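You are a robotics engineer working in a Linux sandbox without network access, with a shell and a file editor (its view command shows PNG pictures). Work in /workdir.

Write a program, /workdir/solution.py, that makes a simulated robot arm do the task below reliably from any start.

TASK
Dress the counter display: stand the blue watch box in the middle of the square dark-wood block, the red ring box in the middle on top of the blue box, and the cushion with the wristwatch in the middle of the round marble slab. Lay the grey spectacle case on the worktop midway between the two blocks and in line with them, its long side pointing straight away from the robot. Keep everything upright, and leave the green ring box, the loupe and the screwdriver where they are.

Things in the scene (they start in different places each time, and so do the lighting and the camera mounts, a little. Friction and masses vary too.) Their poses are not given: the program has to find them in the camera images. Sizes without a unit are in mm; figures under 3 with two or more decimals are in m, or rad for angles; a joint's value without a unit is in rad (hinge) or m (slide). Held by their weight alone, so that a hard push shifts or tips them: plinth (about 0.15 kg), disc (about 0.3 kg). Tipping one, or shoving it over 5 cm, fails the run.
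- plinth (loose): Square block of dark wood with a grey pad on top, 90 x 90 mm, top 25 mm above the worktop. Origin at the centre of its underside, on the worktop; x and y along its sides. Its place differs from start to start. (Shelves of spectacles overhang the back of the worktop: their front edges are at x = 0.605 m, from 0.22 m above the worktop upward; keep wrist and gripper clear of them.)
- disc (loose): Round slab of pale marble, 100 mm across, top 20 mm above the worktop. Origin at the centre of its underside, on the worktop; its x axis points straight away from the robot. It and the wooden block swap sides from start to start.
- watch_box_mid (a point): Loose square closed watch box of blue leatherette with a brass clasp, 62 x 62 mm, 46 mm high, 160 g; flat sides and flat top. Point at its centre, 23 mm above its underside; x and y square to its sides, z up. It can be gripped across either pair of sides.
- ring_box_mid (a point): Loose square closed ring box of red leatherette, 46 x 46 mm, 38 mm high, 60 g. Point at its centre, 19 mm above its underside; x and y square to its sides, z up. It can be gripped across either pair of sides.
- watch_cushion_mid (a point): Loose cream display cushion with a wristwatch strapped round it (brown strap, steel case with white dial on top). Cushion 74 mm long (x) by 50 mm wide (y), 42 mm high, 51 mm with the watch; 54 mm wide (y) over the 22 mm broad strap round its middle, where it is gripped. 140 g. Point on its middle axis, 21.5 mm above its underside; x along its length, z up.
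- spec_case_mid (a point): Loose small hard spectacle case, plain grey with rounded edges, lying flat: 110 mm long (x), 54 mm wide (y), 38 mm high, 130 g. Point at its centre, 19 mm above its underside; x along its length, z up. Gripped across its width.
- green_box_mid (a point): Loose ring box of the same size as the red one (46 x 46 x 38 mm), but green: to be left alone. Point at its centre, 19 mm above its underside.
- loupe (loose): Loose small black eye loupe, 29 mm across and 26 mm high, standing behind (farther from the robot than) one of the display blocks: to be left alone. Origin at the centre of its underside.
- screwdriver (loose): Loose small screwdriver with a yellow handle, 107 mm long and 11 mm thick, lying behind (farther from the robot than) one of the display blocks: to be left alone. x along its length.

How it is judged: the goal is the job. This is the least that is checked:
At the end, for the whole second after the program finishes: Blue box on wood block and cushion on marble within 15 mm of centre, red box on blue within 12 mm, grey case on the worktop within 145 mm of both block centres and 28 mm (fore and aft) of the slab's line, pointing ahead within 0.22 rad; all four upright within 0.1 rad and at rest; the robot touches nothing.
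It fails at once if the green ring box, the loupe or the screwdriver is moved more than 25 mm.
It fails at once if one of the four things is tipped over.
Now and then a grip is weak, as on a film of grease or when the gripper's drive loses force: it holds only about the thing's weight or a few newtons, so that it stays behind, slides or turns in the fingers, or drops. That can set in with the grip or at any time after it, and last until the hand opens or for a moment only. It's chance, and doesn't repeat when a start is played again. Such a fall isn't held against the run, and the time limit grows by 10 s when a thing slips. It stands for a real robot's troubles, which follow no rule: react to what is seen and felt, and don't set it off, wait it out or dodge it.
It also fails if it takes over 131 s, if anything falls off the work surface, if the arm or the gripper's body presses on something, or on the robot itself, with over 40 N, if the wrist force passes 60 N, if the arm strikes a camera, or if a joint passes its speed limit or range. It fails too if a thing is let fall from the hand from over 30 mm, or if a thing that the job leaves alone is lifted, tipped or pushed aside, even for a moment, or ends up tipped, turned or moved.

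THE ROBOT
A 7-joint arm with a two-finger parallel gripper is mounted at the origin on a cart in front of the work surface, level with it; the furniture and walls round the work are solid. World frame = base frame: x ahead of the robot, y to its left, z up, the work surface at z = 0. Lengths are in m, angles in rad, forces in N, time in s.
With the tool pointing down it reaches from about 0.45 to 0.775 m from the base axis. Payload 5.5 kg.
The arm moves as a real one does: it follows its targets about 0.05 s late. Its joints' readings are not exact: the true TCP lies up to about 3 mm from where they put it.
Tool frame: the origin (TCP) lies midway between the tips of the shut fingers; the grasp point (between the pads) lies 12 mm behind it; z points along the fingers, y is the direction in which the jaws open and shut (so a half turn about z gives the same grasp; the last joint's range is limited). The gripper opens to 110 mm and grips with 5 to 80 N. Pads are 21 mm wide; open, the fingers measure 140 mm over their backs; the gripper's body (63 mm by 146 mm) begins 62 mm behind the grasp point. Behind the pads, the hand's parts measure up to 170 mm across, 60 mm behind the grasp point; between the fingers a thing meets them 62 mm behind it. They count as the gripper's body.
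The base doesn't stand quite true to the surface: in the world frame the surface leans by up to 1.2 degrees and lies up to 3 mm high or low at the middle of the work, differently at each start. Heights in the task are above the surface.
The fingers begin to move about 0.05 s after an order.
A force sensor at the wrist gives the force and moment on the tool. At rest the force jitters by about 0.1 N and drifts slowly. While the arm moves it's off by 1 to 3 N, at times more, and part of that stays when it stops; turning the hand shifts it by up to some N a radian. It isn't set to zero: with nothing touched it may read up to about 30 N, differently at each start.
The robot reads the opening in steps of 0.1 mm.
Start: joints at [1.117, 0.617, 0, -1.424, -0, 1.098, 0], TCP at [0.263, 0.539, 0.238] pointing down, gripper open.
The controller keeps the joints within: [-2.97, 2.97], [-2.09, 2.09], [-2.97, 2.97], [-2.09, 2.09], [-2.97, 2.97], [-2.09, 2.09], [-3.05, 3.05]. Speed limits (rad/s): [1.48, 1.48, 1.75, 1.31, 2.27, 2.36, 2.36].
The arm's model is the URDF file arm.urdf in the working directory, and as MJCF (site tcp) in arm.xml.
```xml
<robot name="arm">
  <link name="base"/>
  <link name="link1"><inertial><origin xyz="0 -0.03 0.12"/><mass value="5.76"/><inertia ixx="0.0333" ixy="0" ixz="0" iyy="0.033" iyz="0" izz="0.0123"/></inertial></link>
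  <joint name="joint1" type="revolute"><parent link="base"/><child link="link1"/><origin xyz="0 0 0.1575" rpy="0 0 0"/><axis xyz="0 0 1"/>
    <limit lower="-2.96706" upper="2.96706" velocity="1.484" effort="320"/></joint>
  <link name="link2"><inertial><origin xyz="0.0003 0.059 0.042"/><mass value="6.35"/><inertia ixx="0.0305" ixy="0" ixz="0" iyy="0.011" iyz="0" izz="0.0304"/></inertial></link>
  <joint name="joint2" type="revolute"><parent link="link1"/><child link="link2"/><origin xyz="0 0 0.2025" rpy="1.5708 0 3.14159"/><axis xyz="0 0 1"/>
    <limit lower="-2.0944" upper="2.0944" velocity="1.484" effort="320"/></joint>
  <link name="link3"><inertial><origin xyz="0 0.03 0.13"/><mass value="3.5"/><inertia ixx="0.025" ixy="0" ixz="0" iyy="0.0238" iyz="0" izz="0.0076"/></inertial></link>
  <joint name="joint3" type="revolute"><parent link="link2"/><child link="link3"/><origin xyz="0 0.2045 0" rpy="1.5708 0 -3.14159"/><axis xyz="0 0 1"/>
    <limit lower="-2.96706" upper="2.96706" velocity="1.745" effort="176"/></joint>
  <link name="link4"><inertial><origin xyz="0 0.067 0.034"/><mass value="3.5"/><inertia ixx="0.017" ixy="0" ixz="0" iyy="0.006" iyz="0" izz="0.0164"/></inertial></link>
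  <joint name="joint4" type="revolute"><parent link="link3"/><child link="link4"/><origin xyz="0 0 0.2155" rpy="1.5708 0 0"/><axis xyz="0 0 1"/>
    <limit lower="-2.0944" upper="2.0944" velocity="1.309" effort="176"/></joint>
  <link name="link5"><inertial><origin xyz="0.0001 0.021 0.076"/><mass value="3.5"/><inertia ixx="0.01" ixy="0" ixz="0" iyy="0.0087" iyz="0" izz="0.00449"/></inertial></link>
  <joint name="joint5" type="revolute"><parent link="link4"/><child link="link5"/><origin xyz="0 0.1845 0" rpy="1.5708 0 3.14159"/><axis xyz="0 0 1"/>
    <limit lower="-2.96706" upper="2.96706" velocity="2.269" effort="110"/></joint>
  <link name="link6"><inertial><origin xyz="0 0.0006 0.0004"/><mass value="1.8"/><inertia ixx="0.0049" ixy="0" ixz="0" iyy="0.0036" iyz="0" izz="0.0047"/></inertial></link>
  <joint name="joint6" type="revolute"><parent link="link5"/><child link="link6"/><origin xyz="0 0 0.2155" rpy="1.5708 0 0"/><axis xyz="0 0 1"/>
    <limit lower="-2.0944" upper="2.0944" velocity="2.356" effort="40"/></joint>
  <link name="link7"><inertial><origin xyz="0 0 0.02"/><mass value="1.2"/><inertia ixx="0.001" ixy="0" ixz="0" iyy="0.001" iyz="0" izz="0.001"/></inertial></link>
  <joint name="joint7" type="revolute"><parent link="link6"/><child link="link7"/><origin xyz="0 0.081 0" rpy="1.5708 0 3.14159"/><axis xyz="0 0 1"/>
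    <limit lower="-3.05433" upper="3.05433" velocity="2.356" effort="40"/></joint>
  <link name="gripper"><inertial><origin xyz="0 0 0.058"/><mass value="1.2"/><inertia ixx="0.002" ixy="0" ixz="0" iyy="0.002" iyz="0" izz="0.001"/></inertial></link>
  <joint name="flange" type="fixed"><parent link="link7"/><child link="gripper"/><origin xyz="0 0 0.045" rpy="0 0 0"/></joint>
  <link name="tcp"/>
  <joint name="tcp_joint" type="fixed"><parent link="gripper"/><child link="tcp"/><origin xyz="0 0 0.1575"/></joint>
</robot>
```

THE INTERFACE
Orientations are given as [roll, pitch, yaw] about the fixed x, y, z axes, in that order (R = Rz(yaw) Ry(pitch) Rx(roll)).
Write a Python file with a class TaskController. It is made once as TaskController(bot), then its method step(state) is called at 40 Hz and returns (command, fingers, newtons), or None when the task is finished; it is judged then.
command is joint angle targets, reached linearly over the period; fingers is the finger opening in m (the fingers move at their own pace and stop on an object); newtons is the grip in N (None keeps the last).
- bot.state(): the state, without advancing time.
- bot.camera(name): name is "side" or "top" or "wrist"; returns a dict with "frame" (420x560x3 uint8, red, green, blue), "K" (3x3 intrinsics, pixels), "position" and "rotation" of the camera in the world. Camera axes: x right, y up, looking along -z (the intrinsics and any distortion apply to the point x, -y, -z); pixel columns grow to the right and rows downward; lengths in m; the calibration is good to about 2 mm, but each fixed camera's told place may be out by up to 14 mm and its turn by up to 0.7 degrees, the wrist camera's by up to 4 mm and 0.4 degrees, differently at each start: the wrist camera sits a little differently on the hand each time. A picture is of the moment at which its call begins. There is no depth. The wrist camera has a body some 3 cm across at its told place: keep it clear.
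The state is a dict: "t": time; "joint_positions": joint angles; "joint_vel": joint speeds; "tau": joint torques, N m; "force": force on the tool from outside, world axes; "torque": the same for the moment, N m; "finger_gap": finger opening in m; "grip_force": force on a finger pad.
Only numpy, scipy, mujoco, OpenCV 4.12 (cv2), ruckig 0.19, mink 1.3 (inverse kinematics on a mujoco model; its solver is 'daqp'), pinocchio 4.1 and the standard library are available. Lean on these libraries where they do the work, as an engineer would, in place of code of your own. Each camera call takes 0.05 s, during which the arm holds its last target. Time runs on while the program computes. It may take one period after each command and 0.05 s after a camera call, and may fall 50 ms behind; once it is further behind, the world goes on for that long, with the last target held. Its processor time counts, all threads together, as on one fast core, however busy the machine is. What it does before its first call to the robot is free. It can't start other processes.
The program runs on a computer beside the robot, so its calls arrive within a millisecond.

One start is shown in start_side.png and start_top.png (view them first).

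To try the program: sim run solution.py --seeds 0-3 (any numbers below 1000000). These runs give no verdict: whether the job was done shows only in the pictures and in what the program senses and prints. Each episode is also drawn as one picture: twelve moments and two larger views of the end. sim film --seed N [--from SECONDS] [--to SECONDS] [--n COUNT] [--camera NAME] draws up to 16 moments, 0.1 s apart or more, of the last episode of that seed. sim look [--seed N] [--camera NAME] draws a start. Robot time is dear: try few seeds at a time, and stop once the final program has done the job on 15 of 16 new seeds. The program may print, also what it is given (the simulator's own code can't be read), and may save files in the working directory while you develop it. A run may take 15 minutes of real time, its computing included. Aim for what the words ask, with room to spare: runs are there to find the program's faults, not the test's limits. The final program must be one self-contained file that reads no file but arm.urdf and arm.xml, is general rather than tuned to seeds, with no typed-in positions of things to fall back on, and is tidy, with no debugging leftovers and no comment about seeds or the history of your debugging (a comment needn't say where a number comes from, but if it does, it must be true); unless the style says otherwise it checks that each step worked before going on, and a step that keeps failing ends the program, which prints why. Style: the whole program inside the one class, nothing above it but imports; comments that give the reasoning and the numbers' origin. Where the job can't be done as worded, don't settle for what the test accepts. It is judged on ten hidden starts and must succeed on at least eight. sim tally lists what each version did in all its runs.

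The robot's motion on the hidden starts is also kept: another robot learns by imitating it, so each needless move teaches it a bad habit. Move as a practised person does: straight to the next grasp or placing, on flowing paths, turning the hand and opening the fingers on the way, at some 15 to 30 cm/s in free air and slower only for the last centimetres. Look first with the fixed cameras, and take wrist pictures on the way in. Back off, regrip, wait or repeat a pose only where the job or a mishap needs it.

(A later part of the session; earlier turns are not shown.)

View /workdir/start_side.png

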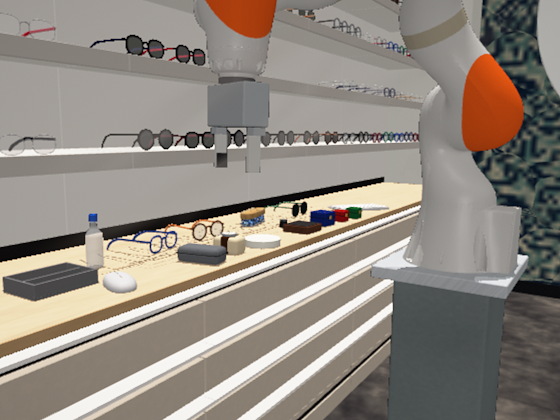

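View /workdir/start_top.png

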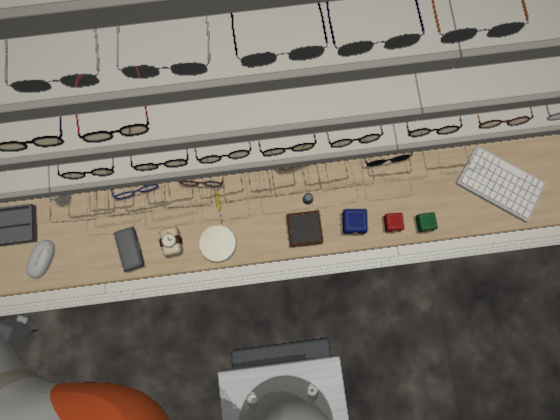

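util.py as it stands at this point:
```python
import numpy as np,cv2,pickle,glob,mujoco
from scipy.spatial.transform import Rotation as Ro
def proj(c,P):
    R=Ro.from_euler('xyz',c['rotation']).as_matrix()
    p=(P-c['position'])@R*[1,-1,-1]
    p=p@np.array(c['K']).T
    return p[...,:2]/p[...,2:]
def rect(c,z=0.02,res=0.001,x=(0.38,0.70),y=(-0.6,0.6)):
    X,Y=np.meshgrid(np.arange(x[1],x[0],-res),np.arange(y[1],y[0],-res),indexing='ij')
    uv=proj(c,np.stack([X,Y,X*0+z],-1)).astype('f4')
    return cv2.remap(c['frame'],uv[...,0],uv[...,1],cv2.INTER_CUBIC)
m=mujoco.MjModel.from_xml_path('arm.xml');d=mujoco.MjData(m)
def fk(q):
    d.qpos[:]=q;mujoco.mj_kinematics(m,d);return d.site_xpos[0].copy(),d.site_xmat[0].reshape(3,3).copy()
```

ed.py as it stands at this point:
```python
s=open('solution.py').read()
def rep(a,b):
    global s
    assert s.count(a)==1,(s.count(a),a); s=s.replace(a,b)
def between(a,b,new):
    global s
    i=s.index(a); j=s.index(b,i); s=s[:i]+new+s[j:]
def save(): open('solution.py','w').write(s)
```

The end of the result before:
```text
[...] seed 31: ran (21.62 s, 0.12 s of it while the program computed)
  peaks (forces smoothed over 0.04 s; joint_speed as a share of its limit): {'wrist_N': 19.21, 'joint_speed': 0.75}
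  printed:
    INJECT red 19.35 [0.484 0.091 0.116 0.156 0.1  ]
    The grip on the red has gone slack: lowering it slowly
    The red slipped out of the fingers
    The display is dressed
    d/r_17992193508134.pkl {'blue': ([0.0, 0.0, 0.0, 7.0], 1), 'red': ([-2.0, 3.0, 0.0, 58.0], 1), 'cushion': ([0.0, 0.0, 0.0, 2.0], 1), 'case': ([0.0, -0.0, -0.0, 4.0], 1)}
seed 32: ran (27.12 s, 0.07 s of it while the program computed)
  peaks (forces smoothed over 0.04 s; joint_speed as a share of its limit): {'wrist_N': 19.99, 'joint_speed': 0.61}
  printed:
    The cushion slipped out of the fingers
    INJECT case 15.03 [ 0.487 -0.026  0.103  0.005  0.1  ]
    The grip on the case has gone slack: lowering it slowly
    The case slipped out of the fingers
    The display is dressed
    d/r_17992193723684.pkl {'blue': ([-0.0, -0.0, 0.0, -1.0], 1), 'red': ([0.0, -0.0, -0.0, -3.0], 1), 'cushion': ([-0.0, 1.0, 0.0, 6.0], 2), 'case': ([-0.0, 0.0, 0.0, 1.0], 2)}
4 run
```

```bash
cd /workdir; python - <<'E'
from util import *
for f in('d/r_17992184797838.pkl','d/r_17992192420956.pkl'):
  L=pickle.load(open(f,'rb'))['log']; prev=None
  for l in L:
    k=(l['held'],round(l['grip_force']))
    if k!=prev and (l['held'] or l['grip_force']>0): print(round(l['t'],2),k,round(l['finger_gap']*1e3,1),round(l['op']*1e3,1),end=' | ')
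    prev=k
  print('\n')
E
cat solution.py
```

```text
2.35 ('cushion', 15) 54.1 44.0 | 4.72 (None, 15) 54.2 44.0 | 6.9 ('blue', 15) 62.2 52.0 | 9.57 (None, 15) 62.2 52.0 | 11.82 ('case', 15) 54.2 44.0 | 13.38 ('case', 12) 53.9 44.0 | 13.4 ('case', 11) 53.9 44.0 | 13.43 ('case', 15) 53.9 44.0 | 14.12 (None, 15) 53.9 44.0 | 17.07 ('red', 15) 46.1 36.0 | 17.73 ('red', 12) 45.9 36.0 | 17.75 ('red', 11) 45.9 36.0 | 17.77 ('red', 10) 45.9 36.0 | 19.57 (None, 15) 45.9 36.0 | 

2.48 ('case', 15) 53.9 44.0 | 3.77 ('case', 0) 55.5 44.0 | 5.85 ('case', 15) 53.9 44.0 | 7.47 ('case', 14) 53.9 44.0 | 7.5 ('case', 13) 53.9 44.0 | 7.53 ('case', 12) 53.9 44.0 | 7.9 (None, 15) 53.9 44.0 | 10.55 ('blue', 15) 61.9 52.0 | 12.93 (None, 15) 61.9 52.0 | 15.22 ('cushion', 15) 53.9 44.0 | 17.77 (None, 15) 53.9 44.0 | 20.68 ('red', 15) 45.9 36.0 | 23.98 (None, 15) 45.9 36.0 | 

import bisect
import itertools
from types import SimpleNamespace

import cv2
import mink
import mujoco
import numpy as np
import ruckig
from scipy.spatial.transform import Rotation


class TaskController:
    """Dresses the counter display.

    The top camera finds every thing; wrist pictures taken on the way refine them. One Kalman
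    filter holds the things' places together with the lean of the worktop and the errors of both
    cameras, so a close look at one thing improves all the others. The job itself is a generator
    that yields one hand pose per control period.

    A thing's pose is (x, y, z of its underside, yaw). A hand pose is (x, y, z of the TCP, yaw,
    lean); at yaw 0 the jaws shut along y and the wrist camera is on the side away from the robot.
    """

    class Stop(Exception):
        """The job can't go on; the message says why."""

    DT = 0.025                      # control period, 40 Hz
    # Leaning the hand about its jaw axis costs the grip nothing, and draws the wrist camera
    # (138 mm up the hand) 14 mm back from the shelves.
    LEAN = 0.1
    # The shelves begin at x = 0.605; camera and wrist stand out up to about 80 mm beyond the TCP.
    X_MAX = 0.522
    YAW_MAX = 2.0                   # with joint 1 within 0.9 this keeps joint 7 inside its 3.05
    FINGER = (0.024, 0.015)         # width (21 mm pad and a margin), thickness ((140 - 110) / 2)
    PAD = (0.021, 0.003, 0.026)     # width; thickness and length measured in wrist pictures
    TIP_HEIGHT = 0.010              # fingertips above a thing's underside: grasp point at its middle
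    LOOK_HEIGHT = 0.040             # fingertips above a thing's top for a picture of all of it
    LOOK_DISTANCE = 0.003           # still to go sideways at that picture: under 0.1 m/s by then
    GRIP = 15.0                     # N: ten times the heaviest weight, yet a load that lands early
                                    # slides in the fingers before the wrist feels 60 N
    TOUCH = 10.0                    # N: twice the largest false reading seen in free descents
    CREEP = 0.014                   # m/s to touch down: the arm is stiff, about 90 N per mm
    CLEARANCE = 0.025               # over other things: nearly all that a load can slide before it drops
    IN_PLACE = 0.007                # about half the 12 to 15 mm allowed
    SURE = 0.004                    # a place known this well needs no search before the outline is fitted
    MATCH = 0.55                    # share of an outline that must lie on edges of the right colour
    TRIES = 5
    # Filter state: worktop (height, slope in x, slope in y), each camera's shift and turn in
    # its own axes, the time by which a blurred picture trails the hand, then each thing's (x, y, yaw).
    CAMERA = {"top": slice(3, 9), "wrist": slice(9, 15)}
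    TRAIL = 15

    # ---------------------------------------------------------------- set-up

    def __init__(self, bot):
        self.bot = bot
        cv2.setNumThreads(1)
        self.arm = mink.Configuration(mujoco.MjModel.from_xml_path("arm.xml"))
        self.reach_task = mink.FrameTask("tcp", "site", position_cost=1.0, orientation_cost=0.5)
        # The spare joint is spent on keeping the elbow upright (joint 3 at zero).
        self.elbow_task = mink.PostureTask(self.arm.model, cost=[0, 0, 0.05, 0, 0, 0, 0])
        self.elbow_task.set_target(np.zeros(7))

        # Overall sizes are the task's. The rounding radii, the block's pad, the slab's outline
        # and the watch were measured in wrist pictures. The plainest to see come first, so that
        # they can be ruled out when the fainter ones are searched for.
        box = self.rounded_box
        self.things = {}
        self.add("disc", (0.100, 0.100, 0.020), None, [("grey", self.cylinder(0.0983, 0, 0.020))])
        for colour, size in (("blue", (0.062, 0.062, 0.046)), ("red", (0.046, 0.046, 0.038)),
                             ("green", (0.046, 0.046, 0.038))):
            self.add(colour, size, np.pi / 2, [(colour, box(size, 0.0044))])
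        self.add("case", (0.110, 0.054, 0.038), np.pi, [("grey", box((0.110, 0.054, 0.038), 0.0107))])
        self.add("plinth", (0.090, 0.090, 0.025), np.pi / 2,
                 [("brown", box((0.090, 0.090, 0.024), 0.004)),
                  ("grey", box((0.078, 0.078, 0.001), 0, (0, 0, 0.024)))])
        # Cream hardly differs from the worktop, so the cushion is known by its strap and watch.
        self.add("cushion", (0.074, 0.054, 0.051), np.pi,
                 [("brown", box((0.022, 0.054, 0.001), 0, (0, 0, 0.040))),
                  ("steel", self.cylinder(0.0377, 0.0447, 0.0492))])

        # Standard deviations are a little over half the task's bounds on each error. Pictures
        # were seen to trail by 0 to 0.02 s, depending on the start.
        spread = [0.003, 0.012, 0.012] + [0.008] * 3 + [0.007] * 3 + [0.0025] * 3 + [0.004] * 3 + [0.008]
        self.mean = np.zeros(len(spread) + 3 * len(self.things))
        self.mean[self.TRAIL] = 0.007
        self.cov = np.diag(np.r_[spread, np.ones(3 * len(self.things))] ** 2)

        self.held = None            # the thing in the hand, and its pose relative to the hand
        self.in_hand = None
        self.wary = False           # the load may have slid, so it's lowered slowly
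        self.unchecked = set()      # things not seen since something fell near them
        self.hand, self.speed, self.accel = np.zeros((3, 5))    # as last ordered
        self.opening = 0.110
        self.forces = []
        self.last_picture = -1.0
        self.script = self.run()

    def add(self, name, size, symmetry, parts):
        """`symmetry` is the turn that leaves the thing looking the same (None: any turn);
        `parts` are coloured convex solids; `base` is the height it stands at above the worktop."""
        first = self.TRAIL + 1 + 3 * len(self.things)
        self.things[name] = SimpleNamespace(
            name=name, size=np.array(size), symmetry=symmetry, parts=parts, upright_parts=parts, base=0.0,
            body=self.rounded_box(size, 0.004) if symmetry else parts[0][1],
            slot=slice(first, first + 3), home=None, tries=0, fell=False)

    @staticmethod
    def rounded_box(size, radius, at=(0, 0, 0)):
        """Points whose hull is a box with rounded edges, the middle of its underside at `at`."""
        corners = np.array(list(itertools.product((-1, 1), repeat=3)))
        ways = np.array([w for w in itertools.product((0, 1, 2), repeat=3) if max(w) == 2], float)
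        ways /= np.linalg.norm(ways, axis=1, keepdims=True)
        points = corners[:, None] * (np.array(size) / 2 - radius + radius * ways)
        return points.reshape(-1, 3) + at + [0, 0, size[2] / 2]

    @staticmethod
    def cylinder(diameter, bottom, top):
        angles = np.linspace(0, 2 * np.pi, 48, endpoint=False)
        return np.array([[diameter / 2 * np.cos(a), diameter / 2 * np.sin(a), z]
                         for a in angles for z in (bottom, top)])

    # ---------------------------------------------------------------- control period

    def step(self, state):
        self.state = state
        self.forces.append(state["force"][2])
        try:
            self.hand, self.speed, self.accel = next(self.script)
        except StopIteration:
            return None
        except self.Stop as why:
            print("Stopped:", why)
            return None
        self.reach_task.set_target(mink.SE3.from_rotation_and_translation(
            mink.SO3.from_z_radians(self.hand[3]) @ mink.SO3.from_y_radians(np.pi - self.hand[4]),
            self.hand[:3]))
        for _ in range(2):
            change = mink.solve_ik(self.arm, [self.reach_task, self.elbow_task], 1.0, "daqp", 1e-8)
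            self.arm.integrate_inplace(change, 1.0)
        return self.arm.q.copy(), self.opening, self.GRIP

    def measured_hand(self, joints):
        """Hand pose and tool axes from joint readings; they trail the orders by about 0.05 s."""
        data = mujoco.MjData(self.arm.model)
        data.qpos[:] = joints
        mujoco.mj_kinematics(self.arm.model, data)
        axes = data.site("tcp").xmat.reshape(3, 3).copy()
        yaw = np.arctan2(-axes[0, 1], axes[1, 1])
        return np.r_[data.site("tcp").xpos, yaw, -np.arcsin(axes[2, 0])], axes

    # ---------------------------------------------------------------- what is where

    def worktop(self, xy):
        return self.mean[0] + self.mean[1] * (xy[..., 0] - 0.5) + self.mean[2] * xy[..., 1]

    def pose(self, thing):
        x, y, yaw = self.mean[thing.slot]
        return np.array([x, y, self.worktop(np.array([x, y])) + thing.base, yaw])

    def top(self, thing):
        return self.pose(thing)[2] + thing.size[2]

    def doubt(self, thing):
        """Standard deviation of the thing's place on the worktop."""
        return np.sqrt(np.diag(self.cov)[thing.slot][:2].max())

    def assume(self, thing, pose, doubt):
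        """Forgets what was known of a thing's place: it's now within about `doubt` of `pose`."""
        self.mean[thing.slot] = pose[[0, 1, 3]]
        self.cov[thing.slot, :] = self.cov[:, thing.slot] = 0
        self.cov[thing.slot, thing.slot] = np.diag([doubt, doubt, 20 * doubt]) ** 2

    def unsettle(self, thing, doubt):
        """Allows that a thing may have been nudged by about `doubt`."""
        self.cov[thing.slot, thing.slot] += np.diag([doubt, doubt, 20 * doubt]) ** 2

    def learn(self, view, thing, pose, seen):
        """Kalman update from a fit `seen` of something believed at `pose` (thing None: the hand).
        A fit that is more than 5 standard deviations from the belief is refused."""
        slopes = np.zeros((4, len(self.mean)))
        centre, axes = self.camera_pose(view)
        sight = pose[:3] - centre
        first = self.CAMERA[view.name].start
        slopes[:3, first:first + 3] = -axes
        slopes[:3, first + 3:first + 6] = np.cross(sight, axes.T).T
        slopes[3, first + 3:first + 6] = -axes[2]
        if thing is None:
            noise = seen.cov + np.diag([0.0003, 0.0003, 0.0005, 0.05]) ** 2
        else:
            slopes[[0, 1, 3], thing.slot] = np.eye(3)
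            slopes[2, :3] = 1, pose[0] - 0.5, pose[1]
            slopes[:, self.TRAIL] = np.r_[self.sweep(view, pose[:3]), view.speed[3]]
            # The readings misplace the hand a little differently in each posture, and distance,
            # being judged from a thing's size, shares the errors of its model.
            ray, blur = np.r_[0.0015 * sight / np.linalg.norm(sight), 0], 0.005 * slopes[:, self.TRAIL]
            noise = (seen.cov + np.diag([0.0007, 0.0007, 0.0007, 0.01]) ** 2
                     + np.outer(ray, ray) + np.outer(blur, blur))
        surprise = seen.pose - pose - slopes[:, self.TRAIL] * self.mean[self.TRAIL]
        spread = slopes @ self.cov @ slopes.T + noise
        if surprise @ np.linalg.solve(spread, surprise) > 25:
            return False
        gain = np.linalg.solve(spread, slopes @ self.cov).T
        self.mean += gain @ surprise
        self.cov -= gain @ slopes @ self.cov
        self.cov = (self.cov + self.cov.T) / 2
        return True

    @staticmethod
    def placed(points, pose):
        c, s = np.cos(pose[3]), np.sin(pose[3])
        return points @ np.array([[c, s, 0], [-s, c, 0], [0, 0, 1]]) + pose[:3]

    @staticmethod
    def wrap(angle, period):
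        return (angle + period / 2) % period - period / 2

    # ---------------------------------------------------------------- pictures

    def picture(self, name):
        """Takes a picture and sorts its pixels by colour. Ratios of the channels are used because
        shadows leave them alone, and pale colours are told from the worktop's in the same picture."""
        state = self.bot.state()
        shot = self.bot.camera(name)
        self.last_picture = state["t"]
        view = SimpleNamespace(
            name=name, K=np.array(shot["K"]), centre=np.array(shot["position"]),
            axes=Rotation.from_euler("xyz", shot["rotation"]).as_matrix() * [1, -1, -1],
            frame=shot["frame"].astype(np.float32), gap=state["finger_gap"])
        view.hand, view.tool = self.measured_hand(state["joint_positions"])
        soon = self.measured_hand(state["joint_positions"] + 0.001 * state["joint_vel"])[0]
        view.speed = (soon - view.hand) / 0.001 * (name == "wrist")
        red, green, blue = cv2.split(cv2.log(view.frame + 3))
        r, b = red - green, blue - green
        some_r, some_b = r[::6, ::6], b[::6, ::6]
        wood = (some_r > 0.03) & (some_r < 0.2) & (some_b > -0.35) & (some_b < -0.12)
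        wood_r, wood_b = (np.median(some_r[wood]), np.median(some_b[wood])) if wood.any() else (0.1, -0.2)
        plain = (np.abs(r) < 0.25) & (np.abs(b) < 0.3)
        # Glare was seen to wash the boxes' ratios out to 0.3 to 0.6, so their limits lie well
        # below that. Near black the ratios are noise, so the channels must differ outright too.
        raw_red, raw_green, raw_blue = cv2.split(view.frame)
        view.colours = {
            "blue": (b > 0.2) & (r < 0.1) & (raw_blue > raw_green + 8),
            "red": (r > 0.33) & (r + 3 * b > -0.05) & (raw_red > raw_green + 15),
            "green": (r < -0.12) & (b < -0.1) & (raw_green > raw_red + 6),
            "brown": (r > wood_r + 0.06) & (r + 2 * b < 0.55),
            "grey": plain & (b - r > wood_b - wood_r + 0.11),
            "steel": plain & (b - r / 2 > wood_b - wood_r / 2 + 0.11),
            "black": raw_green < 35}
        for colour in ("blue", "red", "green"):     # paint over the boxes' gold lines, seams and hinges
            view.colours[colour] = cv2.morphologyEx(view.colours[colour].view(np.uint8), cv2.MORPH_CLOSE, np.ones((9, 9)))
        view.clear = np.ones(r.shape, np.uint8)
        if name == "wrist":         # the gripper's body fills the foot of the picture
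            self.hide(view, self.rounded_box((0.063, 0.170, 0.010), 0, (0, 0, -0.093)) @ view.tool.T + view.hand[:3])
        return view

    def camera_pose(self, view):
        """The told pose, put right by the filter's estimate of its error."""
        error = self.mean[self.CAMERA[view.name]]
< truncated lines 265-627 >
... return (yield from self.follow(self.plan(aim(), origin, openings, None, creep), opening)) or "arrived"

    def follow(self, path, opening):
        for sample in path:
            if opening and self.hand[2] > self.highest_near(self.hand, 0.08):
                self.opening = opening
            yield sample
            if self.held and self.state["finger_gap"] < self.held.size[1] - 0.006:
                return "lost"
            if self.held and not self.wary and self.speed[2] < -0.03 and self.state["grip_force"] < 0.3 * self.GRIP:
                return "slack"
            if self.speed[2] < 0 and self.pressed():
                return "touched"
        return None

    def highest_near(self, pose, distance):
        return max([self.top(thing) for thing in self.things.values()
                    if np.linalg.norm(self.pose(thing)[:2] - pose[:2]) < distance] + [self.worktop(pose)])

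    def pressed(self):
        """Is something pushing the hand up? The sensor drifts, so its recent past is the zero.
        The jolt that a picture gives the arm adds a few newtons."""
        jolt = 4.0 * (self.state["t"] < self.last_picture + 0.18)
        return self.forces[-1] - np.median(self.forces[-24:]) > self.TOUCH + jolt

    def hold(self, periods=1):
        for _ in range(periods):
            yield self.hand, np.zeros(5), np.zeros(5)

    def end_descent(self):
        """Takes back the part of a descent that the arm, being late, hasn't made yet."""
        self.hand, self.speed, self.accel = np.array([self.hand, self.speed, self.accel])
        if self.speed[2] < 0:
            self.hand[2] = self.measured_hand(self.state["joint_positions"])[0][2]
            self.speed[2] = self.accel[2] = 0

    def pull_up(self):
        """Brakes hard while rising: a fallen load lies right below the fingers."""
        self.end_descent()
        speed = self.speed
        for share in (0.2, 0.4, 0.6, 0.8, 1.0):
            now = (1 - share) * speed + share * np.array([0, 0, 0.17, 0, 0])
            yield self.hand + now * self.DT, now, np.zeros(5)

    # ---------------------------------------------------------------- the job

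    def target(self, thing, poses):
        """Where a thing belongs, squared up with what it stands on, and its height above the worktop."""
        if thing.name == "case":
            xy, base, yaw = (poses["plinth"][:2] + poses["disc"][:2]) / 2, 0.0, 0.0
        elif thing.name == "red" and np.linalg.norm(poses["blue"][:2] - poses["plinth"][:2]) > self.IN_PLACE:
            home = poses["red"] if thing.home is None else thing.home   # it waits until the blue box is right
            xy, base, yaw = home[:2], 0.0, home[3]
        else:
            under = {"blue": ["plinth"], "red": ["blue", "plinth"], "cushion": ["disc"]}[thing.name]
            xy, base = poses[under[0]][:2], sum(self.things[name].size[2] for name in under)
            yaw = 0.0 if thing.name == "cushion" else poses[under[0]][3]
        now = poses[thing.name][3]
        return np.r_[xy, self.worktop(xy) + base, now + self.wrap(yaw - now, thing.symmetry)], base

    def in_place(self, thing):
        pose, (target, base) = self.pose(thing), self.target(thing, self.poses())
        return (np.linalg.norm(pose[:2] - target[:2]) < self.IN_PLACE and abs(thing.base - base) < 0.005
                and (thing.name != "case" or abs(pose[3] - target[3]) < 0.1))

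    def best_grasp(self, thing, hand, poses):
        """(cost in seconds, hand yaw, hand pose at the end) of the best way to move one thing.
        Less than 20 mm of room beside a finger counts as lost time."""
        pose, target = poses[thing.name], self.target(thing, poses)[0]
        options = []
        for yaw in pose[3] + thing.symmetry * np.arange(-4, 5):
            pick, place = np.r_[pose[:3], yaw], np.r_[target[:3], yaw + target[3] - pose[3]]
            if max(abs(pick[3]), abs(place[3])) < self.YAW_MAX:
                cost = sum(max(np.linalg.norm(b[:2] - a[:2]) / 0.28, abs(b[3] - a[3]) / 1.3) + 0.2 * abs(b[3] - a[3])
                           + 2 * (max(0.020 - self.room(thing, b, b[3], poses), 0) / 0.008) ** 2
                           for a, b in ((hand, pick), (pick, place)))
                options.append((cost, yaw, place))
        return min(options, key=lambda option: option[0], default=(np.inf, 0.0, hand))

    def next_job(self):
        """The thing to move next and the hand's yaw for it, from the cheapest order; None if all's done.
        The red box goes last: the hand's body would pass too near the finished stack."""
        left = [self.things[name] for name in ("blue", "cushion", "case") if not self.in_place(self.things[name])]
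        last = [self.things["red"]] if left or not self.in_place(self.things["red"]) else []
        # Whatever has fallen onto something else is in the way, so it goes first.
        if perched := [thing for thing in left + last if thing.base > 0.005 and not self.in_place(thing)]:
            left, last = [max(perched, key=self.top)], []
        plans = []
        for order in itertools.permutations(left):
            poses, hand, total, jobs = self.poses(), self.hand, 0.0, []
            for thing in [*order, *last]:
                cost, yaw, hand = self.best_grasp(thing, hand, poses)
                poses[thing.name] = self.target(thing, poses)[0]
                total += cost
                jobs.append((thing, yaw))
            plans.append((total, jobs[0] if jobs else (None, None)))
        return min(plans, key=lambda plan: plan[0])[1]

    def pick(self, thing, yaw):
        """Goes to a thing and grips it. True if it's properly between the fingers."""
        turn = yaw - self.pose(thing)[3]
        opening = self.opening_for(thing, self.pose(thing), yaw)

        def aim():
            x, y, z, yaw = self.pose(thing)
            # Until the thing's place is sure, the hand stays back from the shelves.
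            x = min(x, self.X_MAX - 2 * self.doubt(thing))
            goal = np.array([x, y, z + self.TIP_HEIGHT, yaw + turn, self.LEAN])
            # A thing that has fallen against another is gripped higher, above that one.
            for other, size in self.obstacles(self.poses(), thing):
                if self.separation(goal, (self.FINGER[0], opening + 2 * self.FINGER[1]), other, size) < 0:
                    goal[2] = np.clip(other[2] + size[2] + 0.003, goal[2], self.top(thing) - 0.012)
            return goal

        result = yield from self.move(aim, opening, thing, self.top(thing) + self.LOOK_HEIGHT)
        if result == "unseen":
            print(f"The {thing.name} isn't where it was thought to be")
            return False
        if result == "touched":
            print(f"The fingers met something on the way down to the {thing.name}")
            self.end_descent()
            yield from self.hold()
            return False
        yield from self.shut(thing)
        if self.state["grip_force"] < 0.7 * self.GRIP and self.state["finger_gap"] > thing.size[1] - 0.005:
            print(f"The grip on the {thing.name} feels weak: gripping again")
            yield from self.release(opening)
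            yield from self.shut(thing)
        if abs(self.state["finger_gap"] - thing.size[1]) > 0.005:
            print(f"The fingers didn't shut properly on the {thing.name}")
            return False
        # The jaws have centred and squared it; along the pads it stays where it was seen.
        offset = self.placed(self.pose(thing)[:3] - self.hand[:3], np.array([0, 0, 0, -self.hand[3]]))
        self.held, self.in_hand = thing, np.array([offset[0], 0, offset[2], -turn])
        thing.parts = thing.upright_parts
        if thing.home is None:
            thing.home = self.pose(thing)
        return True

    def shut(self, thing):
        """Shuts at 0.15 m/s, which centres the thing without knocking it. The order goes only 10 mm
        past its width, so that fingers that lose it don't snap together and flick it away."""
        for _ in range(20):
            self.opening = max(self.opening - 0.15 * self.DT, thing.size[1] - 0.010)
            yield from self.hold()
            if self.state["grip_force"] > 0.7 * self.GRIP and self.state["finger_gap"] < thing.size[1] + 0.003:
                break
        self.opening = thing.size[1] - 0.010

    def release(self, opening):
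        self.opening = opening
        for _ in range(40):
            yield from self.hold()
            if self.state["finger_gap"] > opening - 0.005:
                break

    def place(self, thing):
        """Carries the load to its place, feels it down and lets go. True if it's then seen standing there."""
        def aim():
            target = self.target(thing, self.poses())[0]
            yaw = target[3] - self.in_hand[3]
            return np.r_[target[:3] - self.placed(self.in_hand[:3], np.array([0, 0, 0, yaw])), yaw, self.LEAN]

        height = aim()[2]
        result = yield from self.move(aim, subject=thing, view_from=height + 0.022, creep=height - 0.010)
        if result == "slack":
            print(f"The grip on the {thing.name} has gone slack: lowering it slowly")
            self.wary = True
            self.end_descent()
            result = yield from self.move(aim, subject=thing, creep=height - 0.010)
        pose = self.load_pose(self.hand)
        self.held, self.wary = None, False
        if result == "lost":
            print(f"The {thing.name} slipped out of the fingers")
            self.assume(thing, pose, 0.02)
            self.opening = thing.size[1] + 0.01
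            yield from self.pull_up()
        else:
            self.end_descent()
            self.assume(thing, pose, 0.003)
            thing.base = self.target(thing, self.poses())[1]
            yield from self.release(self.opening_for(thing, pose, self.hand[3]))
            if thing.name in self.look():
                return True
            print(f"The {thing.name} isn't standing where it was let go")
        thing.fell = True
        for other in self.things.values():
            if other is not thing and self.separation(pose, thing.size, self.pose(other), other.size) < 0.03:
                self.unsettle(other, 0.003)
                self.unchecked.add(other.name)
        return False

    def find_again(self, thing):
        """After a mishap: opens the hand, rises over the spot and looks for the thing afresh,
        with the wrist camera or else from the top."""
        spot = self.pose(thing)
        self.opening = max(self.opening, self.opening_for(thing, spot, self.hand[3]))
        x, y = self.hand[:2] if thing.fell else spot[:2]
        height = max(self.highest_near(spot, 0.08) + 0.06, self.hand[2] + 0.035 * thing.fell)
        above = np.array([min(x, 0.5), y, height, self.hand[3], self.LEAN])
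        yield from self.move(lambda: above, 0.110)
        if not thing.fell and thing.name in self.look():
            return
        view = self.picture("wrist")
        if not self.find(view, thing, spot[1], 0.12):
            # From higher up and nearer the robot, the fingers no longer hide any of the row.
            above = np.array([0.46, spot[1], height + 0.04, 0.0, self.LEAN])
            yield from self.move(lambda: above)
            view = self.picture("wrist")
            if not (self.find(view, thing, spot[1], 0.15) or self.find(self.picture("top"), thing, 0.0, 0.55)):
                raise self.Stop(f"the {thing.name} can't be seen standing upright anywhere")
        thing.fell = False
        self.look(view)

    def find(self, view, thing, y, reach):
        """Searches `reach` either side of `y` for a thing that may have any yaw now, and may
        stand on another thing or lean on it. True if it's found."""
        if view.name == "wrist":
            self.hide_fingers(view)
        thing.parts = thing.upright_parts
        yaws = self.all_yaws(thing)
        rough = self.search(view, thing, (0.42, y - reach), (0.6, y + reach), yaws, 0.0)[1]
        levels = [0.0] + [other.base + other.size[2] for other in self.things.values() if other is not thing
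                          and self.separation(rough, thing.size / 2, self.pose(other), other.size) < 0]
        starts = []
        for level in levels:
            matches = [self.search(view, thing, rough[:2] - 0.025, rough[:2] + 0.025, [yaw], level) for yaw in yaws]
            # A support of the same colour pulls the match aside, so each is tried shifted as well.
            starts += [np.r_[self.placed(np.array([0, shift, 0]), pose), pose[3]]
                       for score, pose in sorted(matches, key=lambda match: -match[0])[:3] if score > 0.25
                       for shift in (0, -0.012, 0.012)]
        if not starts:
            return False
        height_slack = 0.020 if view.name == "wrist" else 0.002
        start = max(starts, key=lambda pose: self.fit(view, thing.parts, pose, 0.010, height_slack).matched)
        middle = np.array([0, 0, thing.size[2] / 2])
        fits = []
        for tilt, axis in [(0, "x"), *itertools.product((-0.5, -0.25, 0.25, 0.5, np.pi / 2), "xy")]:
            turn = Rotation.from_euler(axis, tilt)
            parts = [(colour, turn.apply(points - middle) + middle) for colour, points in thing.parts]
            seen = self.fit(view, parts, start, 0.010, height_slack)
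            fits.append((seen.matched - 0.1 * bool(tilt), seen.steady, parts, tilt))
        matched, pose, parts, tilt = max(fits, key=lambda fit: fit[0])
        if matched < self.MATCH:
            return False
        if tilt > 1:
            raise self.Stop(f"the {thing.name} has fallen on its side")
        base = pose[2] - self.worktop(pose)
        level = min(levels, key=lambda level: abs(level - base))
        thing.parts, thing.base = parts, level if abs(base - level) < 0.005 else max(base, 0.0)
        self.assume(thing, pose, 0.003 if view.name == "wrist" else 0.008)
        return True

    def run(self):
        self.arm.update(self.state["joint_positions"])
        self.hand = self.measured_hand(self.state["joint_positions"])[0]
        self.survey()
        while True:
            thing, yaw = self.next_job()
            # With nothing left to move, anything not seen since it may have been nudged gets a look.
            thing = thing or next((self.things[name] for name in ("blue", "red", "cushion", "case")
                                   if name in self.unchecked), None)
            if thing is None:
                break
            thing.tries += 1
            if thing.tries > self.TRIES:
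                raise self.Stop(f"the {thing.name} isn't in place after {self.TRIES} tries")
            if yaw is None or not ((yield from self.pick(thing, yaw)) and (yield from self.place(thing))):
                yield from self.find_again(thing)
        clear = np.r_[self.hand[:2], max(self.highest_near(self.hand, 0.08) + 0.03, self.hand[2]), self.hand[3:]]
        yield from self.move(lambda: clear)
        print("The display is dressed")
```

```bash
cd /workdir; python - <<'E'
from util import *
print(np.round([pickle.load(open(f,'rb'))['mean'][15] for f in sorted(glob.glob('d/r_*'))[-24:]],3))
from ed import *
rep("    def hold(self, periods=1):\n        for _ in range(periods):\n            yield self.hand, np.zeros(5), np.zeros(5)\n","    def hold(self):\n        yield self.hand, np.zeros(5), np.zeros(5)\n")
rep('''        # Glare was seen to wash the boxes' ratios out to 0.3 to 0.6, so their limits lie well
        # below that. Near black the ratios are noise, so the channels must differ outright too.
''','''        # The limits come from sample pictures: the worktop has r near 0.1 and b near -0.2, and glare
        # washes the green box out to r = -0.3 and the red one to r = 0.6. Near black the ratios
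        # are noise, so the channels must differ outright too.
''')
rep('''            view.colours[colour] = cv2.morphologyEx(view.colours[colour].view(np.uint8), cv2.MORPH_CLOSE, np.ones((9, 9)))
''','''            mask = view.colours[colour].view(np.uint8)
            view.colours[colour] = cv2.morphologyEx(mask, cv2.MORPH_CLOSE, np.ones((9, 9)))
''')
rep('''        turn = yaw - self.pose(thing)[3]
''','''        if self.pose(thing)[0] - 3 * self.doubt(thing) > self.X_MAX:
            raise self.Stop(f"the {thing.name} lies too near the shelves to be reached")
        turn = yaw - self.pose(thing)[3]
''')
rep('''        `parts` are coloured convex solids; `base` is the height it stands at above the worktop."""''','''        `parts` are coloured convex solids, tilted if it leans on something; `base` is the height
        it stands at above the worktop; `home` is where it was first picked up."""''')
rep('''    def run(self):
''','''    def run(self):
        """The whole job. What to move next is decided afresh from where things are believed to be,
        so anything that has fallen or been nudged out of place simply comes up again."""
''')
rep('''    def target(self, thing, poses):
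        """Where a thing belongs, squared up with what it stands on, and its height above the worktop."""''','''    def target(self, thing, poses):
        """Where a thing belongs, and its height there above the worktop. The boxes are squared up
        with what they stand on; the cushion and the case point straight ahead."""''')
rep("    def follow(self, path, opening):\n",'''    def follow(self, path, opening):
        """Runs along a path, and says why if it has to leave off. The cushion is 4 mm narrower
        beside its strap, so only a gap 6 mm too small means that a load has gone."""
''')
save()
E
sed -n 265,632p solution.py; awk 'length>120' solution.py
```

```text
[ 0.484  0.486  0.478  0.479  0.002  0.01   0.002  0.008  0.007  0.001
  0.001  0.001  0.    -0.     0.     0.     0.001  0.009  0.     0.01
  0.     0.007  0.001  0.011]

    def project(self, view, points):
        centre, axes = self.camera_pose(view)
        local = (points - centre) @ axes
        return (local @ view.K.T)[..., :2] / np.maximum(local[..., 2:], 0.01)

    def hide(self, view, points, margin=4):
        """Marks the pixels that a convex solid covers as telling nothing of what's behind."""
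        hull = cv2.convexHull(np.round(self.project(view, points)).astype(np.int32))
        cv2.fillConvexPoly(view.clear, hull, 0)
        cv2.polylines(view.clear, [hull], True, 0, 2 * margin)

    def hide_fingers(self, view):
        width, thickness = self.FINGER
        for side in (-1, 1):
            finger = self.rounded_box((width, thickness, 0.075), 0, (0, side * (view.gap + thickness) / 2, -0.075))
            self.hide(view, finger @ view.tool.T + view.hand[:3])

    @staticmethod
    def sweep(view, points):
        """Velocity that points would have if they moved with the camera."""
        return view.speed[:3] + np.cross([0, 0, view.speed[3]], points - view.hand[:3])

    @staticmethod
    def sample(image, pixels):
        pixels = pixels.astype(np.float32)
        if image.dtype == np.float32:
            return cv2.remap(image, pixels, None, cv2.INTER_LINEAR)
        return cv2.remap(image.view(np.uint8), pixels, None, cv2.INTER_NEAREST).astype(np.float32)

    @staticmethod
    def all_yaws(thing):
        """Every 15 degrees that the thing's symmetry leaves distinct, the least turned first."""
        steps = round(thing.symmetry / (np.pi / 12)) if thing.symmetry else 1
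        return np.pi / 12 * np.array(sorted(range(-(steps // 2), (steps + 1) // 2), key=abs))

    def search(self, view, thing, low, high, yaws, base):
        """Best match of the thing's plan, over the worktop from `low` to `high`: (score, pose)."""
        cell, rim = 0.002, 0.012
        half = int((np.hypot(*thing.size[:2]) / 2 + rim) / cell)
        xs, ys = (np.arange(a - half * cell, b + (half + 1) * cell, cell) for a, b in zip(low, high))
        grid = np.stack(np.meshgrid(xs, ys), axis=-1)
        level = base + thing.parts[-1][1][:, 2].mean()
        pixels = self.project(view, np.dstack([grid, self.worktop(grid) + level]))
        clear = self.sample(view.clear, pixels)
        maps = {colour: self.sample(view.colours[colour], pixels) * clear for colour, _ in thing.parts}
        best = (-1.0, None)
        for yaw in yaws:
            plan = np.zeros((2 * half + 1,) * 2, np.uint8)
            for colour, points in thing.parts:
                corners = self.placed(points, np.array([0, 0, 0, yaw]))[:, :2] / cell + half
                hull = cv2.convexHull(np.round(corners * 16).astype(np.int32))
                cv2.fillConvexPoly(plan, hull, list(maps).index(colour) + 1, shift=4)
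            score = 0
            for label, colour_map in enumerate(maps.values(), 1):
                # A colour counts for the match where it belongs, and against it just outside.
                own = (plan == label).astype(np.float32)
                around = cv2.dilate(own, np.ones((9, 9))) - cv2.dilate(own, np.ones((3, 3)))
                weights = (own / own.sum() - around / around.sum()) / len(maps)
                score = score + cv2.matchTemplate(colour_map, weights, cv2.TM_CCORR)
            _, peak, _, (i, j) = cv2.minMaxLoc(score)
            if peak > best[0] + 0.005:
                xy = grid[j + half, i + half]
                best = (peak, np.r_[xy, self.worktop(xy) + base, yaw])
        return best

    def outline(self, view, points):
        """Evenly spread points of a convex solid's outline, their pixels and outward normals."""
        pixels = self.project(view, points)
        hull = cv2.convexHull(pixels.astype(np.float32), returnPoints=False)[:, 0]
        hull = np.r_[hull, hull[0]]
        sides = np.diff(pixels[hull], axis=0)
        lengths = np.linalg.norm(sides, axis=1) + 1e-9
        ends = np.cumsum(lengths)
        along = np.linspace(0, ends[-1], int(np.clip(ends[-1] / 3, 12, 90)), endpoint=False)
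        side = np.searchsorted(ends, along)
        share = (1 - (ends[side] - along) / lengths[side])[:, None]
        spots = points[hull[side]] * (1 - share) + points[hull[side + 1]] * share
        normals = sides[side][:, ::-1] * [1, -1] / lengths[side, None]
        return spots, self.project(view, spots), normals

    def edges(self, view, colour, points, pose, reach):
        """Looks up to `reach` pixels across one part's outline for the edge where its colour ends.
        Gives, per spot: in view?, edge found?, its distance, and that distance's slopes with
        the pose and with the two kinds of bias that fit() allows for."""
        spots, pixels, normals = self.outline(view, self.placed(points, pose))
        steps = np.arange(-reach - 2, reach + 3)
        lines = pixels[:, None] + normals[:, None] * steps[:, None]
        inside, clear = self.sample(view.colours[colour], lines), self.sample(view.clear, lines)
        shade = self.sample(view.frame, lines)
        contrast = np.abs(shade[:, 2:] - shade[:, :-2]).sum(axis=2)
        score = contrast[:, 1:-1] * inside[:, :-4] * clear[:, :-4] * clear[:, 4:]
        # Where grey lies on grey the colour doesn't end, and a clear step in brightness must do.
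        score *= np.where(inside[:, 4:], 0.001 * (colour == "grey") * (score > 30), 1)
        peak = np.argmax(score * np.exp(-(steps[2:-2] / reach) ** 2), axis=1)
        rows = np.arange(len(peak))
        before, at, after = (contrast[rows, peak + k] for k in range(3))
        fraction = np.clip((after - before) / np.maximum(2 * (2 * at - before - after), 1e-3), -1, 1)
        moves = [self.project(view, spots + 1e-4 * way) - pixels for way in np.eye(3)]
        slopes = np.stack([(move * normals).sum(axis=1) / 1e-4 for move in moves], axis=1)
        turn = np.cross(spots - pose[:3], slopes)[:, 2]
        in_view = clear[:, reach] * clear[:, reach + 4] > 0
        smear = np.abs((slopes * self.sweep(view, spots)).sum(axis=1))      # pixels per second
        return in_view, score[rows, peak] > 0, peak - reach + fraction, np.c_[slopes, turn, np.ones(len(turn)), smear]

    def fit(self, view, parts, start, slack, height_slack=0.004):
        """Fits a thing's outlines to the picture, from a pose good to about `slack`. Gives the fitted
        pose (`steady`), the same without the pull of the start (`pose`, with its `cov`), and the
        share of visible outline that `matched`, for the part that matched best."""
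        pose = start.copy()
        scale = view.K[0, 0] / np.linalg.norm(start[:3] - view.centre)
        prior = np.diag(np.array([slack, slack, height_slack, 20 * slack, 0.4, 0.008]) ** -2.0)
        for reach in (slack, slack / 2, slack / 4, 0):
            reach = int(3 + reach * scale)
            each = [self.edges(view, colour, points, pose, reach) for colour, points in parts]
            _, found, offsets, slopes = map(np.concatenate, zip(*each))
            if found.sum() < 8:
                return SimpleNamespace(pose=start, steady=start, cov=np.eye(4), matched=0.0)
            # Two more unknowns let the edges lie too far out or in: all by a fraction of a pixel,
            # and the blurred ones by more. Neighbouring spots share their errors, so each counts
            # as good to a whole pixel only.
            offsets, slopes = offsets[found], slopes[found]
            change = np.zeros(6)
            for width in (reach, reach / 2, reach / 4):
                weighted = slopes.T / (1 + ((offsets - slopes @ change) / width) ** 2)
                change = np.linalg.solve(weighted @ slopes + prior,
                                         weighted @ offsets - prior @ np.r_[pose - start, 0, 0])
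            pose += change[:4]
        # The filter wants what the picture alone says, so the start's pull is taken out again.
        own = weighted @ slopes + np.diag([1, 1, 1, 0.01, prior[4, 4], prior[5, 5]])
        cov = np.linalg.inv(own)
        free = pose + (cov @ prior[:, :4] @ (pose - start))[:4]
        matched = max((hit & (np.abs(offset - slope @ change) < 1.5 + 0.01 * slope[:, 5])).sum()
                      / max((shown | hit).sum(), 10) for shown, hit, offset, slope in each)
        return SimpleNamespace(pose=free, steady=pose, cov=cov[:4, :4], matched=matched)

    def survey(self):
        """The first look: all things from the top camera, and the wrist camera's seat on the hand
        from where it sees the two black finger pads."""
        view = self.picture("top")
        for thing in self.things.values():
            # The strip of worktop that the hand can reach in front of the shelves, widened
            # by the 30 mm that this camera may be out.
            score, pose = self.search(view, thing, (0.42, -0.52), (self.X_MAX + 0.03, 0.52), self.all_yaws(thing), 0.0)
            seen = self.fit(view, thing.parts, pose, 0.008)
            if score < 0.2 or seen.matched < 0.4:
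                raise self.Stop(f"the top camera doesn't show the {thing.name}")
            self.assume(thing, pose, 0.1)
            self.learn(view, thing, self.pose(thing), seen)
            self.hide(view, self.placed(thing.body, self.pose(thing)), 1)
        view = self.picture("wrist")
        pads = [("black", self.rounded_box(self.PAD, 0, (0, side * (view.gap + self.PAD[1]) / 2, 0)))
                for side in (-1, 1)]
        seen = self.fit(view, pads, view.hand[:4], 0.005)
        if seen.matched > self.MATCH:
            self.learn(view, None, view.hand[:4], seen)

    def look(self, view=None):
        """Refines everything in a wrist picture, nearest first as they hide each other.
        Gives the names of the things it could make out."""
        view = view or self.picture("wrist")
        if self.held:
            self.check_hold(view)
        self.hide_fingers(view)
        made_out = set()
        standing = [thing for thing in self.things.values() if thing is not self.held]
        for thing in sorted(standing, key=lambda t: np.linalg.norm(
                self.pose(t)[:3] + [0, 0, t.size[2]] - view.centre)):
            rim = self.outline(view, self.placed(thing.body, self.pose(thing)))[1]
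            in_view = self.sample(view.clear, rim[None]).mean()
            # Part of an outline is enough only when the thing's place is already roughly known.
            whole, known = in_view > 0.6, self.doubt(thing) < 0.007
            if whole or (known and in_view > 0.25):
                found = self.refine(view, thing, whole)
                if whole and known and not found:           # it may have been nudged
                    before = self.cov.copy()
                    self.unsettle(thing, 0.012)
                    found = self.refine(view, thing, whole)
                    self.cov = self.cov if found else before
                if found:
                    made_out.add(thing.name)
            if in_view > 0:
                self.hide(view, self.placed(thing.body, self.pose(thing)), 2)
        self.unchecked -= made_out
        return made_out

    def refine(self, view, thing, whole):
        pose = start = self.pose(thing)
        slack = 3 * self.doubt(thing) + 0.003
        if whole and self.doubt(thing) > self.SURE:
            yaws = pose[3] + np.array([0, -0.2, 0.2])
            if self.cov[thing.slot, thing.slot][2, 2] > 0.15 ** 2:
                yaws = pose[3] + self.all_yaws(thing)
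            start = self.search(view, thing, pose[:2] - slack, pose[:2] + slack, yaws, thing.base)[1]
        seen = self.fit(view, thing.parts, start, min(slack, 0.015), 0.008)
        return seen.matched > self.MATCH and self.learn(view, thing, pose, seen)

    def check_hold(self, view):
        """Measures how the load sits in the fingers now, as it may have slid."""
        expected = self.load_pose(view.hand)
        if self.held.name == "case":            # as grey as the fingers, which would pass for it
            self.hide_fingers(view)
        carried = SimpleNamespace(**{**vars(view), "speed": np.zeros(5)})
        seen = self.fit(carried, self.held.parts, expected, 0.008, 0.008)
        slide = seen.steady[:3] - expected[:3]
        if seen.matched > self.MATCH and np.linalg.norm(slide) > 0.004 and slide[2] < 0.002:
            print(f"The {self.held.name} has slid {1000 * np.linalg.norm(slide):.0f} mm in the fingers")
            self.in_hand[:3] += self.placed(slide, np.array([0, 0, 0, -view.hand[3]]))
        self.hide(view, self.placed(self.held.body, self.load_pose(view.hand)))

    def load_pose(self, hand):
        return np.r_[self.placed(self.in_hand[:3], hand), hand[3] + self.in_hand[3]]

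    # ---------------------------------------------------------------- room

    @staticmethod
    def separation(poses, size, other, other_size):
        """Gap in plan between a rectangle at each of `poses` and another (negative: they overlap)."""
        dx, dy = (poses[..., :2] - other[:2]).T
        turn = poses[..., 3] - other[3]
        c, s = np.abs(np.cos(turn)), np.abs(np.sin(turn))
        gaps = []
        for yaw, own, far in ((poses[..., 3], size, other_size), (other[3], other_size, size)):
            gaps.append(np.abs(dx * np.cos(yaw) + dy * np.sin(yaw)) - (own[0] + far[0] * c + far[1] * s) / 2)
            gaps.append(np.abs(dy * np.cos(yaw) - dx * np.sin(yaw)) - (own[1] + far[0] * s + far[1] * c) / 2)
        return np.max(gaps, axis=0)

    def obstacles(self, poses, but):
        """(pose, size) of all that stands about. The loupe and the screwdriver lie behind the
        blocks, so a patch as high as the loupe is kept clear behind each."""
        found = [(poses[name], thing.size) for name, thing in self.things.items() if thing is not but]
        for name in ("plinth", "disc"):
            found.append((np.r_[poses[name][:3] + [0.12, 0, 0], 0], (0.12, 0.10, 0.026)))
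        return found

    def poses(self):
        return {name: self.pose(thing) for name, thing in self.things.items()}

    def room(self, thing, pose, yaw, poses):
        """Free space beside the fingers when they hold a thing at `pose` with the hand at `yaw`."""
        hand = np.r_[pose[:3], yaw]
        span = (self.FINGER[0], thing.size[1] + 2 * self.FINGER[1])
        return min([self.separation(hand, span, other, size) for other, size in self.obstacles(poses, thing)
                    if other[2] + size[2] > pose[2] + self.TIP_HEIGHT - 0.004] + [1.0])

    def opening_for(self, thing, pose, yaw):
        """Opens up to 10 mm each side of the thing, sharing the room with its neighbours."""
        return thing.size[1] + 2 * np.clip(self.room(thing, pose, yaw, self.poses()) / 2, 0.004, 0.010)

    def floor(self, path, origin, openings):
        """Lowest safe TCP height at each pose of a path. The margins shrink to nothing towards the
        path's ends, where the hand is meant to be close to things; that rounds the corners."""
        reach = np.array([1, 1, 0, 0.05, 0])
        gone, left = (np.linalg.norm((path - end) * reach, axis=1) for end in (origin, path[-1]))
        away = np.minimum(gone, left)
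        margin = np.minimum(0.003 + 0.5 * away, 0.018)
        clearance = np.minimum(np.minimum(8 * gone, 3 * left), self.CLEARANCE)
        hand = path[:, :4] * [1, 1, 0, 1]
        across = np.c_[-np.sin(path[:, 3]), np.cos(path[:, 3]), np.zeros((len(path), 2))]
        spread = (np.where(gone < left, *openings)[:, None] + self.FINGER[1]) / 2
        # Each part: its poses (z: underside above the TCP) and its size. The body begins 72 mm up.
        parts = [(hand + spread * across, self.FINGER), (hand - spread * across, self.FINGER),
                 (hand + [0, 0, 0.068, 0], (0.075, 0.170))]
        if self.held:
            parts.append((np.array([self.load_pose(pose) for pose in hand]), self.held.size))
        obstacles = self.obstacles(self.poses(), self.held)
        floor = np.full(len(path), -1.0)
        for poses, size in parts:
            floor = np.maximum(floor, self.worktop(poses) - poses[:, 2])
            for other, other_size in obstacles:
                over = self.separation(poses, size, other, other_size) < margin
                floor = np.maximum(floor, np.where(over, other[2] + other_size[2] - poses[:, 2], -1))
        return np.where(away > 0.0007, floor + clearance, -1)

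    # ---------------------------------------------------------------- moving

    def profile(self, start, goal, limits, arrive=0.0, at_least=None):
        """Jerk-limited motion from `start` (rows: place, speed, acceleration), period by period."""
        order = ruckig.InputParameter(len(goal))
        order.current_position, order.current_velocity, order.current_acceleration = start.tolist()
        order.target_position, order.target_velocity = list(goal), [arrive] * len(goal)
        # Ruckig can miss the quickest profile when the start is exactly on course for the speed limit.
        order.max_velocity = list(limits[0] + 0.01 * np.abs(start[1]))
        order.max_acceleration, order.max_jerk = limits[1:]
        order.synchronization = ruckig.Synchronization.Phase
        order.minimum_duration = at_least
        motion = ruckig.Trajectory(len(goal))
        ruckig.Ruckig(len(goal)).calculate(order, motion)
        return np.array([motion.at_time(k * self.DT) for k in range(int(motion.duration / self.DT) + 2)])

    @staticmethod
    def stretched(samples, count):
        return samples[np.minimum(np.arange(count), len(samples) - 1)]

    def plan(self, goal, origin, openings, view_from, creep):
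        """One flowing move, as (pose, speed, acceleration) per period: up, across and down overlap
        as far as the things below allow. Given a height `creep`, it goes on slowly past the goal
        to that height, to touch down."""
        now = np.array([self.hand, self.speed, self.accel])
        flat_axes = [0, 1, 3, 4]
        way = np.abs(goal[:2] - self.hand[:2]) + 1e-6
        # 0.28 m/s and 1.3 rad/s of turn keep the joints well inside their speed limits.
        speeds = 0.28 * np.maximum(way / np.linalg.norm(way), 0.4)
        flat = self.profile(now[:, flat_axes], goal[flat_axes],
                            ([*speeds, 1.3, 0.5], [0.8, 0.8, 4.0, 2.0], [6.0, 6.0, 30.0, 15.0]))
        floor = self.floor(np.insert(flat[:, 0], 2, 0, axis=1), origin, openings)
        if view_from is not None:
            far = np.linalg.norm(flat[:, 0, :2] - goal[:2], axis=1) > self.LOOK_DISTANCE
            floor = np.where(far & (np.arange(len(flat)) > len(flat) / 2), np.maximum(floor, view_from), floor)
        vertical, sink = ([0.18], [0.9], [8.0]), 0.025 if self.wary else 0.18
        cruise = max(floor.max() + 0.008, goal[2] + (0 if creep is None else 0.005))
        glide = len(flat) * self.DT * 0.8 if cruise < self.hand[2] - 0.01 else None
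        up = self.profile(now[:, 2:3], [cruise], vertical, at_least=glide)

        wait = 0
        if not self.speed[flat_axes].any():
            while wait < len(up) and (self.stretched(up, wait + len(flat))[wait:, 0, 0] < floor).any():
                wait += 1
        flat = np.concatenate([flat[:1]] * wait + [flat])
        floor = np.r_[np.full(wait, -1.0), floor]
        up = self.stretched(up, len(flat))

        def descend(k, speed=sink):
            limits = ([speed], *vertical[1:])
            if creep is None:
                return np.concatenate([up[:k], self.profile(up[k], [goal[2]], limits)])
            down = self.profile(up[k], [goal[2] + 0.003], limits, -self.CREEP)
            slow = np.array([[z, -self.CREEP, 0] for z in np.arange(down[-1, 0, 0], creep, -self.CREEP * self.DT)])
            return np.concatenate([up[:k], down, slow.reshape(-1, 3, 1)[1:]])

        def safe(height, k=0):
            return (self.stretched(height, len(flat))[k:, 0, 0] >= floor[k:]).all()

        # A descent under way goes on, more slowly if need be; else the first safe moment starts one.
        going_on = (descend(0, speed) for speed in np.arange(sink, 0.05, -0.02) if self.speed[2] < -0.02)
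        height = next(filter(safe, going_on), None)
        if height is None:
            height = descend(bisect.bisect(range(len(flat) - 1), False, key=lambda k: safe(descend(k), k)))
        count = max(len(flat), len(height))
        return np.insert(self.stretched(flat, count), 2, self.stretched(height, count)[:, :, 0], axis=2)[1:]

    def move(self, aim, opening=None, subject=None, view_from=None, creep=None):
        """Moves to aim(), changing to `opening` once the fingers are clear. Given a `subject` thing,
        it takes a picture on the way in, no lower than `view_from`, and aims anew. Gives "arrived",
        "touched", "unseen" (the subject wasn't made out), "slack" (the grip has failed on the way
        down) or "lost" (the load has left the fingers)."""
        origin = self.hand.copy()
        openings = (self.held.size[1],) * 2 if self.held else (self.opening, opening or self.opening)
        # A picture holds the arm for 0.05 s and blurs with speed, so it's taken where the move is
        # slow anyway, as it bends downward. A goal that may still be 30 mm out gets an early one too.
        distances = [self.LOOK_DISTANCE] if subject else []
        if subject and self.doubt(subject) > 0.007:
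            distances.insert(0, 0.08)
        for distance in distances:
            path = self.plan(aim(), origin, openings, view_from, creep)
            moment = np.argmax(np.linalg.norm(path[:, 0, :2] - path[-1, 0, :2], axis=1) <= distance)
            if result := (yield from self.follow(path[:moment + 1], opening)):
                return result
            made_out = self.look()
        if subject and subject is not self.held and subject.name not in made_out:
            return "unseen"
        return (yield from self.follow(self.plan(aim(), origin, openings, None, creep), opening)) or "arrived"

    def follow(self, path, opening):
        """Runs along a path, and says why if it has to leave off. The cushion is 4 mm narrower
        beside its strap, so only a gap 6 mm too small means that a load has gone."""
        for sample in path:
            if opening and self.hand[2] > self.highest_near(self.hand, 0.08):
```

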